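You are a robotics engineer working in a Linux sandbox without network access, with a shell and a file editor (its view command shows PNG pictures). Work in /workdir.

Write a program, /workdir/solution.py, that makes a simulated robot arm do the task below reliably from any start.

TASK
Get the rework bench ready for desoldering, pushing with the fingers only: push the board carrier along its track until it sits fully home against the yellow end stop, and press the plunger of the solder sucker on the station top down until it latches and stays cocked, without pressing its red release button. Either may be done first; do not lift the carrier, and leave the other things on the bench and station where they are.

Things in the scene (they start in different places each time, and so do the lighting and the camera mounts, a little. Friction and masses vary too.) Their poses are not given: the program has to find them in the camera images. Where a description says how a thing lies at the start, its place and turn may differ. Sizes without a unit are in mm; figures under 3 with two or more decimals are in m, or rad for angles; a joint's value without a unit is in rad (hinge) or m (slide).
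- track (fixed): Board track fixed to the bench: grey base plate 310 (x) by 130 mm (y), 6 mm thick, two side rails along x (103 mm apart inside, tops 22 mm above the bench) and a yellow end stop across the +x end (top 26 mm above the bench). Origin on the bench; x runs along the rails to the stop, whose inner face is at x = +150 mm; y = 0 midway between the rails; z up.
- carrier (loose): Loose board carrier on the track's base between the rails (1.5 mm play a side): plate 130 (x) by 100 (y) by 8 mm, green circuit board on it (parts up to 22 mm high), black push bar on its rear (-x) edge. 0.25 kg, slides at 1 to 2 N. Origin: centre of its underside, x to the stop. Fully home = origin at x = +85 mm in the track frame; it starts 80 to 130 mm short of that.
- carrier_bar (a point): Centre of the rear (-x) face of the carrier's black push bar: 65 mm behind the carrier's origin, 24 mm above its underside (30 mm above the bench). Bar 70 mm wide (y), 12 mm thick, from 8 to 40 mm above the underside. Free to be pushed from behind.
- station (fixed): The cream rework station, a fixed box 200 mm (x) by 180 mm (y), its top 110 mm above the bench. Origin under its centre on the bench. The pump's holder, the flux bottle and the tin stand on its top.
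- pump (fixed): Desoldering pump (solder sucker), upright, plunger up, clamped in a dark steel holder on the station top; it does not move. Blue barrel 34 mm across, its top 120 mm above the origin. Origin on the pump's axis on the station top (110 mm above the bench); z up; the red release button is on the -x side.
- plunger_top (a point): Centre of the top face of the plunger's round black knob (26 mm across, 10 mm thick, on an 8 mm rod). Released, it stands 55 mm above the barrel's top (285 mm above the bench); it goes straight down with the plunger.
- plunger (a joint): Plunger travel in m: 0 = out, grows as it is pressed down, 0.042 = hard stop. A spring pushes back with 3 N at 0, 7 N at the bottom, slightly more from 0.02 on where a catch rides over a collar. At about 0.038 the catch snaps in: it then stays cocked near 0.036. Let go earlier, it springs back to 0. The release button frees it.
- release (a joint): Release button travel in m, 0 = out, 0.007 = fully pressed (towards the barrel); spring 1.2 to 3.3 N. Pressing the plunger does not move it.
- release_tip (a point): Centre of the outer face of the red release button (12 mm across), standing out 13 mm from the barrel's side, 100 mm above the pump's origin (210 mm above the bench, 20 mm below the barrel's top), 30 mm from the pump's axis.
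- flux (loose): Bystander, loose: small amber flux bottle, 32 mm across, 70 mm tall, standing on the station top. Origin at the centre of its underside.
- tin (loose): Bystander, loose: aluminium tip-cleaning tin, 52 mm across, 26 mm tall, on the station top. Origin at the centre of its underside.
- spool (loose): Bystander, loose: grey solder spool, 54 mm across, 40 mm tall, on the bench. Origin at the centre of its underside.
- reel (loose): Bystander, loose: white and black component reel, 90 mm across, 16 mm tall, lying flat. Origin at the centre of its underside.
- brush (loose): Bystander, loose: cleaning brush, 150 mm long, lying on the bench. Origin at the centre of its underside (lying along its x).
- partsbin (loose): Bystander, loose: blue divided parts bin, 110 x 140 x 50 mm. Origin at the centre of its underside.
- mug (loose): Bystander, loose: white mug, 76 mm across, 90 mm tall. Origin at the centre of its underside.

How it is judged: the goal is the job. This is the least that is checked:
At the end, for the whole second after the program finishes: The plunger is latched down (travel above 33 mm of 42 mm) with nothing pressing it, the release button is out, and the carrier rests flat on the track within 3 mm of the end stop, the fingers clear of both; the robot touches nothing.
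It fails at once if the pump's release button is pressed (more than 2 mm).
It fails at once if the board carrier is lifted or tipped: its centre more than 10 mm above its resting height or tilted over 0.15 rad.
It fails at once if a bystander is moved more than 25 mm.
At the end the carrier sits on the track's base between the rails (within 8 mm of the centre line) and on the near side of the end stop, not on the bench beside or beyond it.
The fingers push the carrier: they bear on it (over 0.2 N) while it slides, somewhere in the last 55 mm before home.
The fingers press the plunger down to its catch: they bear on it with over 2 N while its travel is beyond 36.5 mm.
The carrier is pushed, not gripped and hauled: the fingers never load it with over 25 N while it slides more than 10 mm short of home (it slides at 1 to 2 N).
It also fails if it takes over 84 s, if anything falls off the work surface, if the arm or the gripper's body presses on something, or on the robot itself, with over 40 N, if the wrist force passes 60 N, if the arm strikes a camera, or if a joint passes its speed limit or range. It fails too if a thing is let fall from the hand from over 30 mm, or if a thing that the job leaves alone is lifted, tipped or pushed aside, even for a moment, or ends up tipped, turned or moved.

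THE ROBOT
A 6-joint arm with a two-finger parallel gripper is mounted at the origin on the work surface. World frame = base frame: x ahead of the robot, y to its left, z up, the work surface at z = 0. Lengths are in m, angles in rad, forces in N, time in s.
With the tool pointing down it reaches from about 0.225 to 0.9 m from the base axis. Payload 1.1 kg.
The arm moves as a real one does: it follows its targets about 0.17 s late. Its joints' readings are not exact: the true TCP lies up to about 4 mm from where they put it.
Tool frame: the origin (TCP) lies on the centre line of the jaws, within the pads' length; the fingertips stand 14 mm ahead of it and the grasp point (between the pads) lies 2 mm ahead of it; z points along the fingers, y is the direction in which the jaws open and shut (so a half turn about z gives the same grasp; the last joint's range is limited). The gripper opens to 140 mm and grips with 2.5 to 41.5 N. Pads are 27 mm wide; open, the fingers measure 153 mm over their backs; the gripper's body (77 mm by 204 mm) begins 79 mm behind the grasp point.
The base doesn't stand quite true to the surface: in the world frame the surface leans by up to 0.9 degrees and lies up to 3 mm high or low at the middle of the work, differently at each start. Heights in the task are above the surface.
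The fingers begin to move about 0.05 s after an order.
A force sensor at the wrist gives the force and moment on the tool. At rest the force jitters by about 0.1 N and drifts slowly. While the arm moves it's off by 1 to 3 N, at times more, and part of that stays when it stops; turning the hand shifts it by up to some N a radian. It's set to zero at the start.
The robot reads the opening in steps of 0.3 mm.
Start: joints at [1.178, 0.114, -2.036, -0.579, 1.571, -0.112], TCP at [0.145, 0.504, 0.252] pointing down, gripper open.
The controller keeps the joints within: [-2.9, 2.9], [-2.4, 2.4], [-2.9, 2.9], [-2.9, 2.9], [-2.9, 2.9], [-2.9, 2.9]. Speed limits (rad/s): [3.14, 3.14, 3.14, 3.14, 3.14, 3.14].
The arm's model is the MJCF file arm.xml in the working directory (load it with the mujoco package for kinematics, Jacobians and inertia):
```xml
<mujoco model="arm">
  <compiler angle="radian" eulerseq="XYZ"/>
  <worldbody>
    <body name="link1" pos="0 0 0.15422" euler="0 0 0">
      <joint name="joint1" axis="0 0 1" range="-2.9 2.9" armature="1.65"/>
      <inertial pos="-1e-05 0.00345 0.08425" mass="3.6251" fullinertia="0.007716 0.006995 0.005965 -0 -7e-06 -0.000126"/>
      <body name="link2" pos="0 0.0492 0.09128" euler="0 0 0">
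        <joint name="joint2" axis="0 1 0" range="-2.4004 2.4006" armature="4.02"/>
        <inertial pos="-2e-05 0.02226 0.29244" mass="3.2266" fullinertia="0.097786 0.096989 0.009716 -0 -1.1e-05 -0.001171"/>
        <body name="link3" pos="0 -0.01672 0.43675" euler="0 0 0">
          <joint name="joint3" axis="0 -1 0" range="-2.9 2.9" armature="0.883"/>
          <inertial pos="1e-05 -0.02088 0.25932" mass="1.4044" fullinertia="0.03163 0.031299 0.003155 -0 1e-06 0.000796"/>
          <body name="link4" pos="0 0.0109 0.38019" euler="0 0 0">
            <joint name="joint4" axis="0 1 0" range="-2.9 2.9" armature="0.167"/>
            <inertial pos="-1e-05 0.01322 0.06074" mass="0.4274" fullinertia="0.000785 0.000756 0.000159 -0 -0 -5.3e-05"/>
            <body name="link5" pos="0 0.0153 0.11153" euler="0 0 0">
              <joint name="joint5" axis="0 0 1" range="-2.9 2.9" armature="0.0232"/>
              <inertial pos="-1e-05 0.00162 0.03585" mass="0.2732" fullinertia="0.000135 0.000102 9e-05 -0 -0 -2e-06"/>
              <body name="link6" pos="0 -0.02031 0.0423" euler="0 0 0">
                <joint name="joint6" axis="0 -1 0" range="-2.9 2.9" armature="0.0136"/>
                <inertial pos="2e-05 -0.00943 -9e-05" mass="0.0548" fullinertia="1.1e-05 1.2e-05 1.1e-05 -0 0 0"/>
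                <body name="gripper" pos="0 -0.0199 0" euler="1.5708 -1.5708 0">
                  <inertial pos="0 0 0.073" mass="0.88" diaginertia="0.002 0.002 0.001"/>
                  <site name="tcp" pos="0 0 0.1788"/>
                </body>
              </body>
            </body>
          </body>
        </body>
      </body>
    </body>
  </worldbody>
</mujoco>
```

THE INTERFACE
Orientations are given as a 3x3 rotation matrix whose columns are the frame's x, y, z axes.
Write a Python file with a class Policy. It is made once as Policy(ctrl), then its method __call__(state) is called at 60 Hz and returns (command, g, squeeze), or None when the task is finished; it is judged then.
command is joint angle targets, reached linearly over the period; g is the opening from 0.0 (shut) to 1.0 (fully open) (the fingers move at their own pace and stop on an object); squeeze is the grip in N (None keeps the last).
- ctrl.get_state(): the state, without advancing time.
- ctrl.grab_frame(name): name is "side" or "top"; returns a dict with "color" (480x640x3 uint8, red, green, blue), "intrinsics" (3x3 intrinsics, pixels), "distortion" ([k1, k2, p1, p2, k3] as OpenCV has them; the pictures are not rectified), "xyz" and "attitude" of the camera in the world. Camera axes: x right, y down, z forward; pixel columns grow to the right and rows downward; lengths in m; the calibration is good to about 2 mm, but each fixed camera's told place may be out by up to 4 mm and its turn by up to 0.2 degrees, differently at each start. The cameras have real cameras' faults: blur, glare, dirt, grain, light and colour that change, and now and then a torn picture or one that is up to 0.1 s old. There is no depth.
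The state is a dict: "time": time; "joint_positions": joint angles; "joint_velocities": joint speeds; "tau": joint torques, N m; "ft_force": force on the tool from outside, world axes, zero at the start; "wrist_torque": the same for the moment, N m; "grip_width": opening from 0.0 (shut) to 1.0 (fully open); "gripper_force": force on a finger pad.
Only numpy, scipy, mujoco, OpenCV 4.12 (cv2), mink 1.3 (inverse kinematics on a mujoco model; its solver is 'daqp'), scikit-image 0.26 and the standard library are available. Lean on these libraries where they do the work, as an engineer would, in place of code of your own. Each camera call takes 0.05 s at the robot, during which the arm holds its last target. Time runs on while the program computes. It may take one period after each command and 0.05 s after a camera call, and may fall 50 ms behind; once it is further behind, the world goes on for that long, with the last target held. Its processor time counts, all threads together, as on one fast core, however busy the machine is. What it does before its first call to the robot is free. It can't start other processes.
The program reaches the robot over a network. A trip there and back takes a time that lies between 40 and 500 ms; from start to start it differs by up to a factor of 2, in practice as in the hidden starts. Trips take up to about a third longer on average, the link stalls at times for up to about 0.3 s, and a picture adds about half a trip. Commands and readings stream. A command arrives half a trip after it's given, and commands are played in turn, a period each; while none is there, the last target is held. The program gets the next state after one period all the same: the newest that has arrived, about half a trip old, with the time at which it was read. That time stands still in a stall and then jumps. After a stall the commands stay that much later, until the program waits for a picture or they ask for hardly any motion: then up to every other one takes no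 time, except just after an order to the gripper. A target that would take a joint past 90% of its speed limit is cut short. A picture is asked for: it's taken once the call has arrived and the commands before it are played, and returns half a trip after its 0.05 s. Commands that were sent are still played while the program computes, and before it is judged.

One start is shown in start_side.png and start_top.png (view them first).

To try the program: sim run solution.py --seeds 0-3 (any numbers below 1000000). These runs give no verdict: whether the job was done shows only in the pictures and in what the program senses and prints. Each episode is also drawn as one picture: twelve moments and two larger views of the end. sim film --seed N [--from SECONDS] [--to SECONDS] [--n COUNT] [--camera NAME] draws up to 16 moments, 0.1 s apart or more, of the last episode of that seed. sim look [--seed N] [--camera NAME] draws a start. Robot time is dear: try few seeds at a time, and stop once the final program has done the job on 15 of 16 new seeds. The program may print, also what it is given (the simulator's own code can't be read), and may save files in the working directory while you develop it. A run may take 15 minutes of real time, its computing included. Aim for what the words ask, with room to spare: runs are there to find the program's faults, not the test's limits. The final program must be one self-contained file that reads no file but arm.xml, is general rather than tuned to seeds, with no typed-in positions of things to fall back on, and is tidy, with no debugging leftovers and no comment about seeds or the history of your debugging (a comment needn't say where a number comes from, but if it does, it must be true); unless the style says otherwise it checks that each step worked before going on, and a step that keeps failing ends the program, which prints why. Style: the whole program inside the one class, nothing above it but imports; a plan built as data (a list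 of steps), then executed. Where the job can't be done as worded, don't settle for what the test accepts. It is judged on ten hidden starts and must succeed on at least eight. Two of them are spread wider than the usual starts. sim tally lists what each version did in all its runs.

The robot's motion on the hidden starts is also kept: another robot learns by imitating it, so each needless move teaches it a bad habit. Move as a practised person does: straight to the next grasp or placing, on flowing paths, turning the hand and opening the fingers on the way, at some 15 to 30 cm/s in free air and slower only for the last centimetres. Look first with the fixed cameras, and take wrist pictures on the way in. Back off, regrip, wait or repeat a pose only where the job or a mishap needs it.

View /workdir/start_side.png

View /workdir/start_top.png

```bash
cd /workdir; ls -la; cat arm.xml; sim --help; sim run --help; sim look --help; nproc
```

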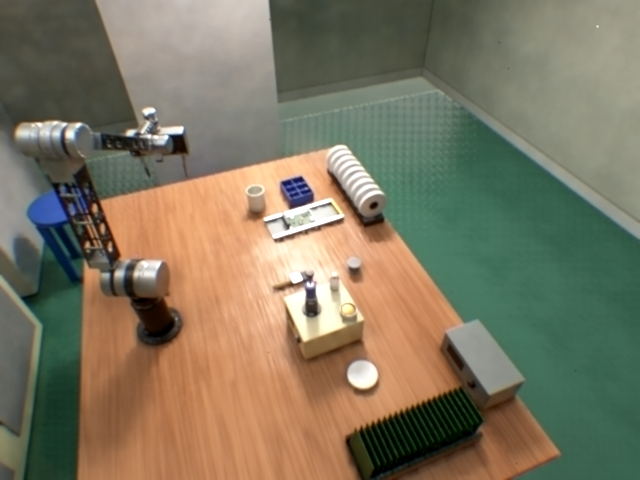

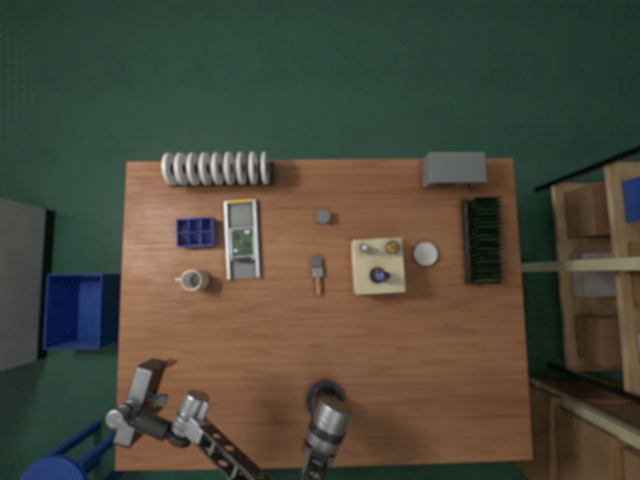

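```text
total 712
drwxr-xr-x  3 agent agent   4096 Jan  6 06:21 .
drwxr-xr-x 23 root  root    4096 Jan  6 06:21 ..
-rw-r--r--  1 agent agent   2071 Jan  1  1970 arm.xml
drwxr-xr-x  2 agent agent   4096 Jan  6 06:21 pics
-rw-r--r--  1 agent agent 360302 Jan  1  1970 start_side.png
-rw-r--r--  1 agent agent 349860 Jan  1  1970 start_top.png
<mujoco model="arm">
  <compiler angle="radian" eulerseq="XYZ"/>
  <worldbody>
    <body name="link1" pos="0 0 0.15422" euler="0 0 0">
      <joint name="joint1" axis="0 0 1" range="-2.9 2.9" armature="1.65"/>
      <inertial pos="-1e-05 0.00345 0.08425" mass="3.6251" fullinertia="0.007716 0.006995 0.005965 -0 -7e-06 -0.000126"/>
      <body name="link2" pos="0 0.0492 0.09128" euler="0 0 0">
        <joint name="joint2" axis="0 1 0" range="-2.4004 2.4006" armature="4.02"/>
        <inertial pos="-2e-05 0.02226 0.29244" mass="3.2266" fullinertia="0.097786 0.096989 0.009716 -0 -1.1e-05 -0.001171"/>
        <body name="link3" pos="0 -0.01672 0.43675" euler="0 0 0">
          <joint name="joint3" axis="0 -1 0" range="-2.9 2.9" armature="0.883"/>
          <inertial pos="1e-05 -0.02088 0.25932" mass="1.4044" fullinertia="0.03163 0.031299 0.003155 -0 1e-06 0.000796"/>
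          <body name="link4" pos="0 0.0109 0.38019" euler="0 0 0">
            <joint name="joint4" axis="0 1 0" range="-2.9 2.9" armature="0.167"/>
            <inertial pos="-1e-05 0.01322 0.06074" mass="0.4274" fullinertia="0.000785 0.000756 0.000159 -0 -0 -5.3e-05"/>
            <body name="link5" pos="0 0.0153 0.11153" euler="0 0 0">
              <joint name="joint5" axis="0 0 1" range="-2.9 2.9" armature="0.0232"/>
              <inertial pos="-1e-05 0.00162 0.03585" mass="0.2732" fullinertia="0.000135 0.000102 9e-05 -0 -0 -2e-06"/>
              <body name="link6" pos="0 -0.02031 0.0423" euler="0 0 0">
                <joint name="joint6" axis="0 -1 0" range="-2.9 2.9" armature="0.0136"/>
                <inertial pos="2e-05 -0.00943 -9e-05" mass="0.0548" fullinertia="1.1e-05 1.2e-05 1.1e-05 -0 0 0"/>
                <body name="gripper" pos="0 -0.0199 0" euler="1.5708 -1.5708 0">
                  <inertial pos="0 0 0.073" mass="0.88" diaginertia="0.002 0.002 0.001"/>
                  <site name="tcp" pos="0 0 0.1788"/>
                </body>
              </body>
            </body>
          </body>
        </body>
      </body>
    </body>
  </worldbody>
</mujoco>usage: sim [-h] {run,look,film,tally} ...

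positional arguments:
  {run,look,film,tally}

options:
  -h, --help            show this help message and exit
usage: sim run [-h] [--seeds SEEDS] [--film] program

positional arguments:
  program

options:
  -h, --help     show this help message and exit
  --seeds SEEDS
  --film
usage: sim look [-h] [--seed SEED] [--camera CAMERA]

options:
  -h, --help       show this help message and exit
  --seed SEED
  --camera CAMERA
4
```

```bash
cd /workdir; mkdir -p data; cat > cap.py <<'E'
import numpy as np, pickle, time, os
class Policy:
    def __init__(s, ctrl):
        s.c=ctrl; out={'side':[],'top':[]}
        st=ctrl.get_state(); print(st)
        for i in range(4):
            for n in out:
                out[n].append(ctrl.grab_frame(n)); print(n, ctrl.get_state()['time'])
        for n in out: print({k:v for k,v in out[n][0].items() if k!='color'})
        pickle.dump(out,open('/workdir/data/cap_%d.pkl'%(time.time()*1000),'wb'))
    def __call__(s,state): return None
E
sim run cap.py --seeds 0-1; sim look --seed 2; ls -la data pics
```

```text
seed 0: ran (4.98 s)
  peaks (forces smoothed over 0.04 s; joint_speed as a share of its limit): {'wrist_N': 0.01, 'joint_speed': 0.0}
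  printed:
    {'time': 0.0, 'joint_positions': array([ 1.17799916,  0.11448048, -2.03572923, -0.57776061,  1.57080209,
           -0.11200441]), 'joint_velocities': array([ 0.00101212, -0.00060287, -0.00164518, -0.00083735, -0.00168655,
           -0.00017548]), 'tau': array([-9.21594850e-05, -1.28062696e+01,  1.10866562e+01, -2.16029622e+00,
           -8.07000021e-03,  1.09214735e-02]), 'ft_force': array([0., 0., 0.]), 'wrist_torque': array([-5.05591664e-05, -7.11383624e-04,  4.30323352e-04]), 'gripper_force': 0.0, 'grip_width': 0.9995560011458035}
    side 0.325
    top 0.7833
    side 1.2417
    top 1.6917
    side 2.15
    top 2.6167
    side 3.075
    top 3.5417
    {'intrinsics': array([[426.42666667,   0.        , 319.5       ],
           [  0.        , 426.42666667, 239.5       ],
           [  0.        ,   0.        ,   1.        ]]), 'distortion': array([-0.05,  0.06,  0.  ,  0.  ,  0.  ]), 'xyz': array([ 0.23647357, -0.96196328,  1.14997679]), 'attitude': array([[ 0.93538575, -0.24008463,  0.2596399 ],
           [-0.35360967, -0.64270133,  0.67962872],
           [ 0.0037025 , -0.7275262 , -0.68606991]])}
    {'intrinsics': array([[334.        ,   0.        , 324.92857143],
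           [  0.        , 334.        , 240.92857143],
           [  0.        ,   0.        ,   1.        ]]), 'distortion': array([-0.0207,  0.    ,  0.    ,  0.    ,  0.    ]), 'xyz': array([ 0.48410184, -0.00890297,  1.31502042]), 'attitude': array([[-0.00592237, -0.99471953,  0.10245965],
           [-0.99996364,  0.00651972,  0.00549617],
           [-0.00613515, -0.10242337, -0.99472198]])}
seed 1: ran (5.6 s)
  peaks (forces smoothed over 0.04 s; joint_speed as a share of its limit): {'wrist_N': 0.01, 'joint_speed': 0.0}
  printed:
    {'time': 0.0, 'joint_positions': array([ 1.17801025,  0.1138185 , -2.03698441, -0.57776342,  1.5708081 ,
           -0.11199889]), 'joint_velocities': array([-0.00039644,  0.00030704, -0.00174589,  0.00178314,  0.00264358,
            0.00207239]), 'tau': array([ -0.13931995, -14.53618825,  10.26720952,  -2.16610996,
             0.01512565,   0.02520257]), 'ft_force': array([0., 0., 0.]), 'wrist_torque': array([0.00824534, 0.00549658, 0.00310694]), 'gripper_force': 0.0, 'grip_width': 0.9995560011458035}
    side 0.375
    top 0.9083
    side 1.4417
    top 1.975
    side 2.5083
    top 3.0417
    side 3.5833
    top 4.1333
    {'intrinsics': array([[426.42666667,   0.        , 319.5       ],
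           [  0.        , 426.42666667, 239.5       ],
           [  0.        ,   0.        ,   1.        ]]), 'distortion': array([-0.05,  0.06,  0.  ,  0.  ,  0.  ]), 'xyz': array([ 0.25024726, -0.93682875,  1.174472  ]), 'attitude': array([[ 0.92595083, -0.2848935 ,  0.24789262],
           [-0.37637142, -0.64233524,  0.66764511],
           [-0.03097759, -0.71150624, -0.70199662]])}
    {'intrinsics': array([[334.        ,   0.        , 324.92857143],
           [  0.        , 334.        , 240.92857143],
           [  0.        ,   0.        ,   1.        ]]), 'distortion': array([-0.0207,  0.    ,  0.    ,  0.    ,  0.    ]), 'xyz': array([0.48532634, 0.01299258, 1.33640316]), 'attitude': array([[-2.01604724e-02, -9.94823387e-01,  9.95991182e-02],
           [-9.99796597e-01,  2.01165140e-02, -1.44572659e-03],
           [-5.65344437e-04, -9.96080060e-02, -9.95026595e-01]])}
2 run
picture: /workdir/pics/look_1.png
data:
total 14416
drwxr-xr-x 2 agent agent    4096 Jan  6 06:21 .
drwxr-xr-x 4 agent agent    4096 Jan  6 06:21 ..
-rw-r--r-- 1 agent agent 7376172 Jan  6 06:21 cap_1799216515792.pkl
-rw-r--r-- 1 agent agent 7376172 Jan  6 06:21 cap_1799216516585.pkl

pics:
total 352
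drwxr-xr-x 2 agent agent   4096 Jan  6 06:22 .
drwxr-xr-x 4 agent agent   4096 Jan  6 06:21 ..
-rw-r--r-- 1 agent agent 352213 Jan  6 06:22 look_1.png
```

```bash
cd /workdir; for s in 3 4 5 6 7 8; do sim look --seed $s --camera top; done; for s in 3 4 5 6 7 8; do sim look --seed $s --camera side; done; python -c "
import cv2,glob
for f in sorted(glob.glob('pics/*')): print(f,cv2.imread(f).shape)
"
cat > v.py <<'E'
import pickle,glob,cv2,numpy as np
rows=[]
for f in sorted(glob.glob('data/cap*')):
    d=pickle.load(open(f,'rb'))
    t=np.mean([x['color'] for x in d['top']],0).astype(np.uint8)
    s=np.mean([x['color'] for x in d['side']],0).astype(np.uint8)
    rows.append(np.hstack([cv2.resize(t[170:330,190:450],None,fx=4,fy=4,interpolation=cv2.INTER_CUBIC),cv2.resize(s[180:380,230:410],None,fx=3.2,fy=3.2,interpolation=cv2.INTER_CUBIC)]))
cv2.imwrite('v.png',np.vstack(rows)[:,:,::-1])
E
python v.py
```

View /workdir/v.png

```text
picture: /workdir/pics/look_2.png
picture: /workdir/pics/look_3.png
picture: /workdir/pics/look_4.png
picture: /workdir/pics/look_5.png
picture: /workdir/pics/look_6.png
picture: /workdir/pics/look_7.png
picture: /workdir/pics/look_8.png
picture: /workdir/pics/look_9.png
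picture: /workdir/pics/look_10.png
picture: /workdir/pics/look_11.png
picture: /workdir/pics/look_12.png
picture: /workdir/pics/look_13.png
pics/look_1.png (480, 640, 3)
pics/look_10.png (480, 640, 3)
pics/look_11.png (480, 640, 3)
pics/look_12.png (480, 640, 3)
pics/look_13.png (480, 640, 3)
pics/look_2.png (480, 640, 3)
pics/look_3.png (480, 640, 3)
pics/look_4.png (480, 640, 3)
pics/look_5.png (480, 640, 3)
pics/look_6.png (480, 640, 3)
pics/look_7.png (480, 640, 3)
pics/look_8.png (480, 640, 3)
pics/look_9.png (480, 640, 3)
```

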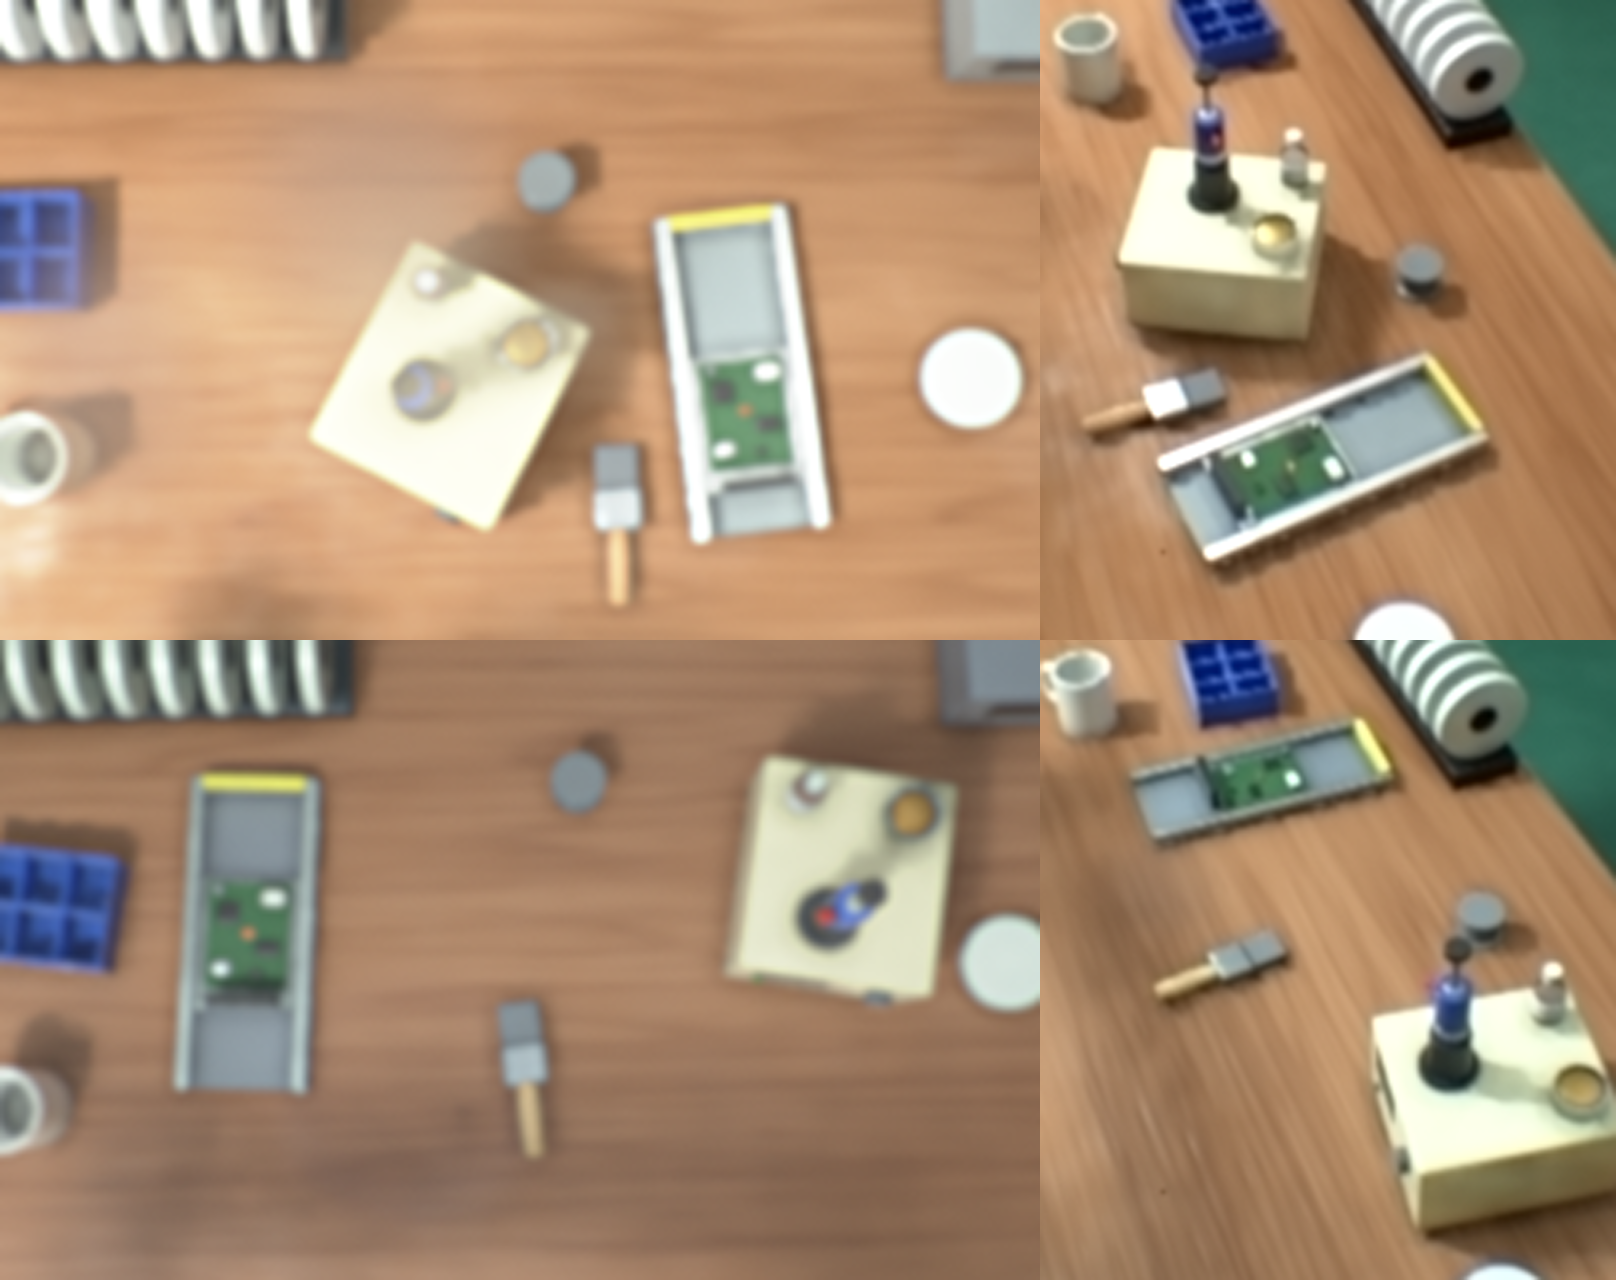

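```bash
cd /workdir; python -c "
import cv2,numpy as np
t=[cv2.resize(cv2.imread(f'pics/look_{i}.png')[130:370,150:500],None,fx=1.6,fy=1.6,interpolation=cv2.INTER_CUBIC) for i in range(2,8)]
s=[cv2.resize(cv2.imread(f'pics/look_{i}.png')[160:420,180:460],None,fx=2,fy=2,interpolation=cv2.INTER_CUBIC) for i in range(8,14)]
cv2.imwrite('v.png',np.vstack([np.hstack(t[:3]),np.hstack(t[3:]),np.hstack(s[:3]),np.hstack(s[3:])]))
"
```

View /workdir/v.png

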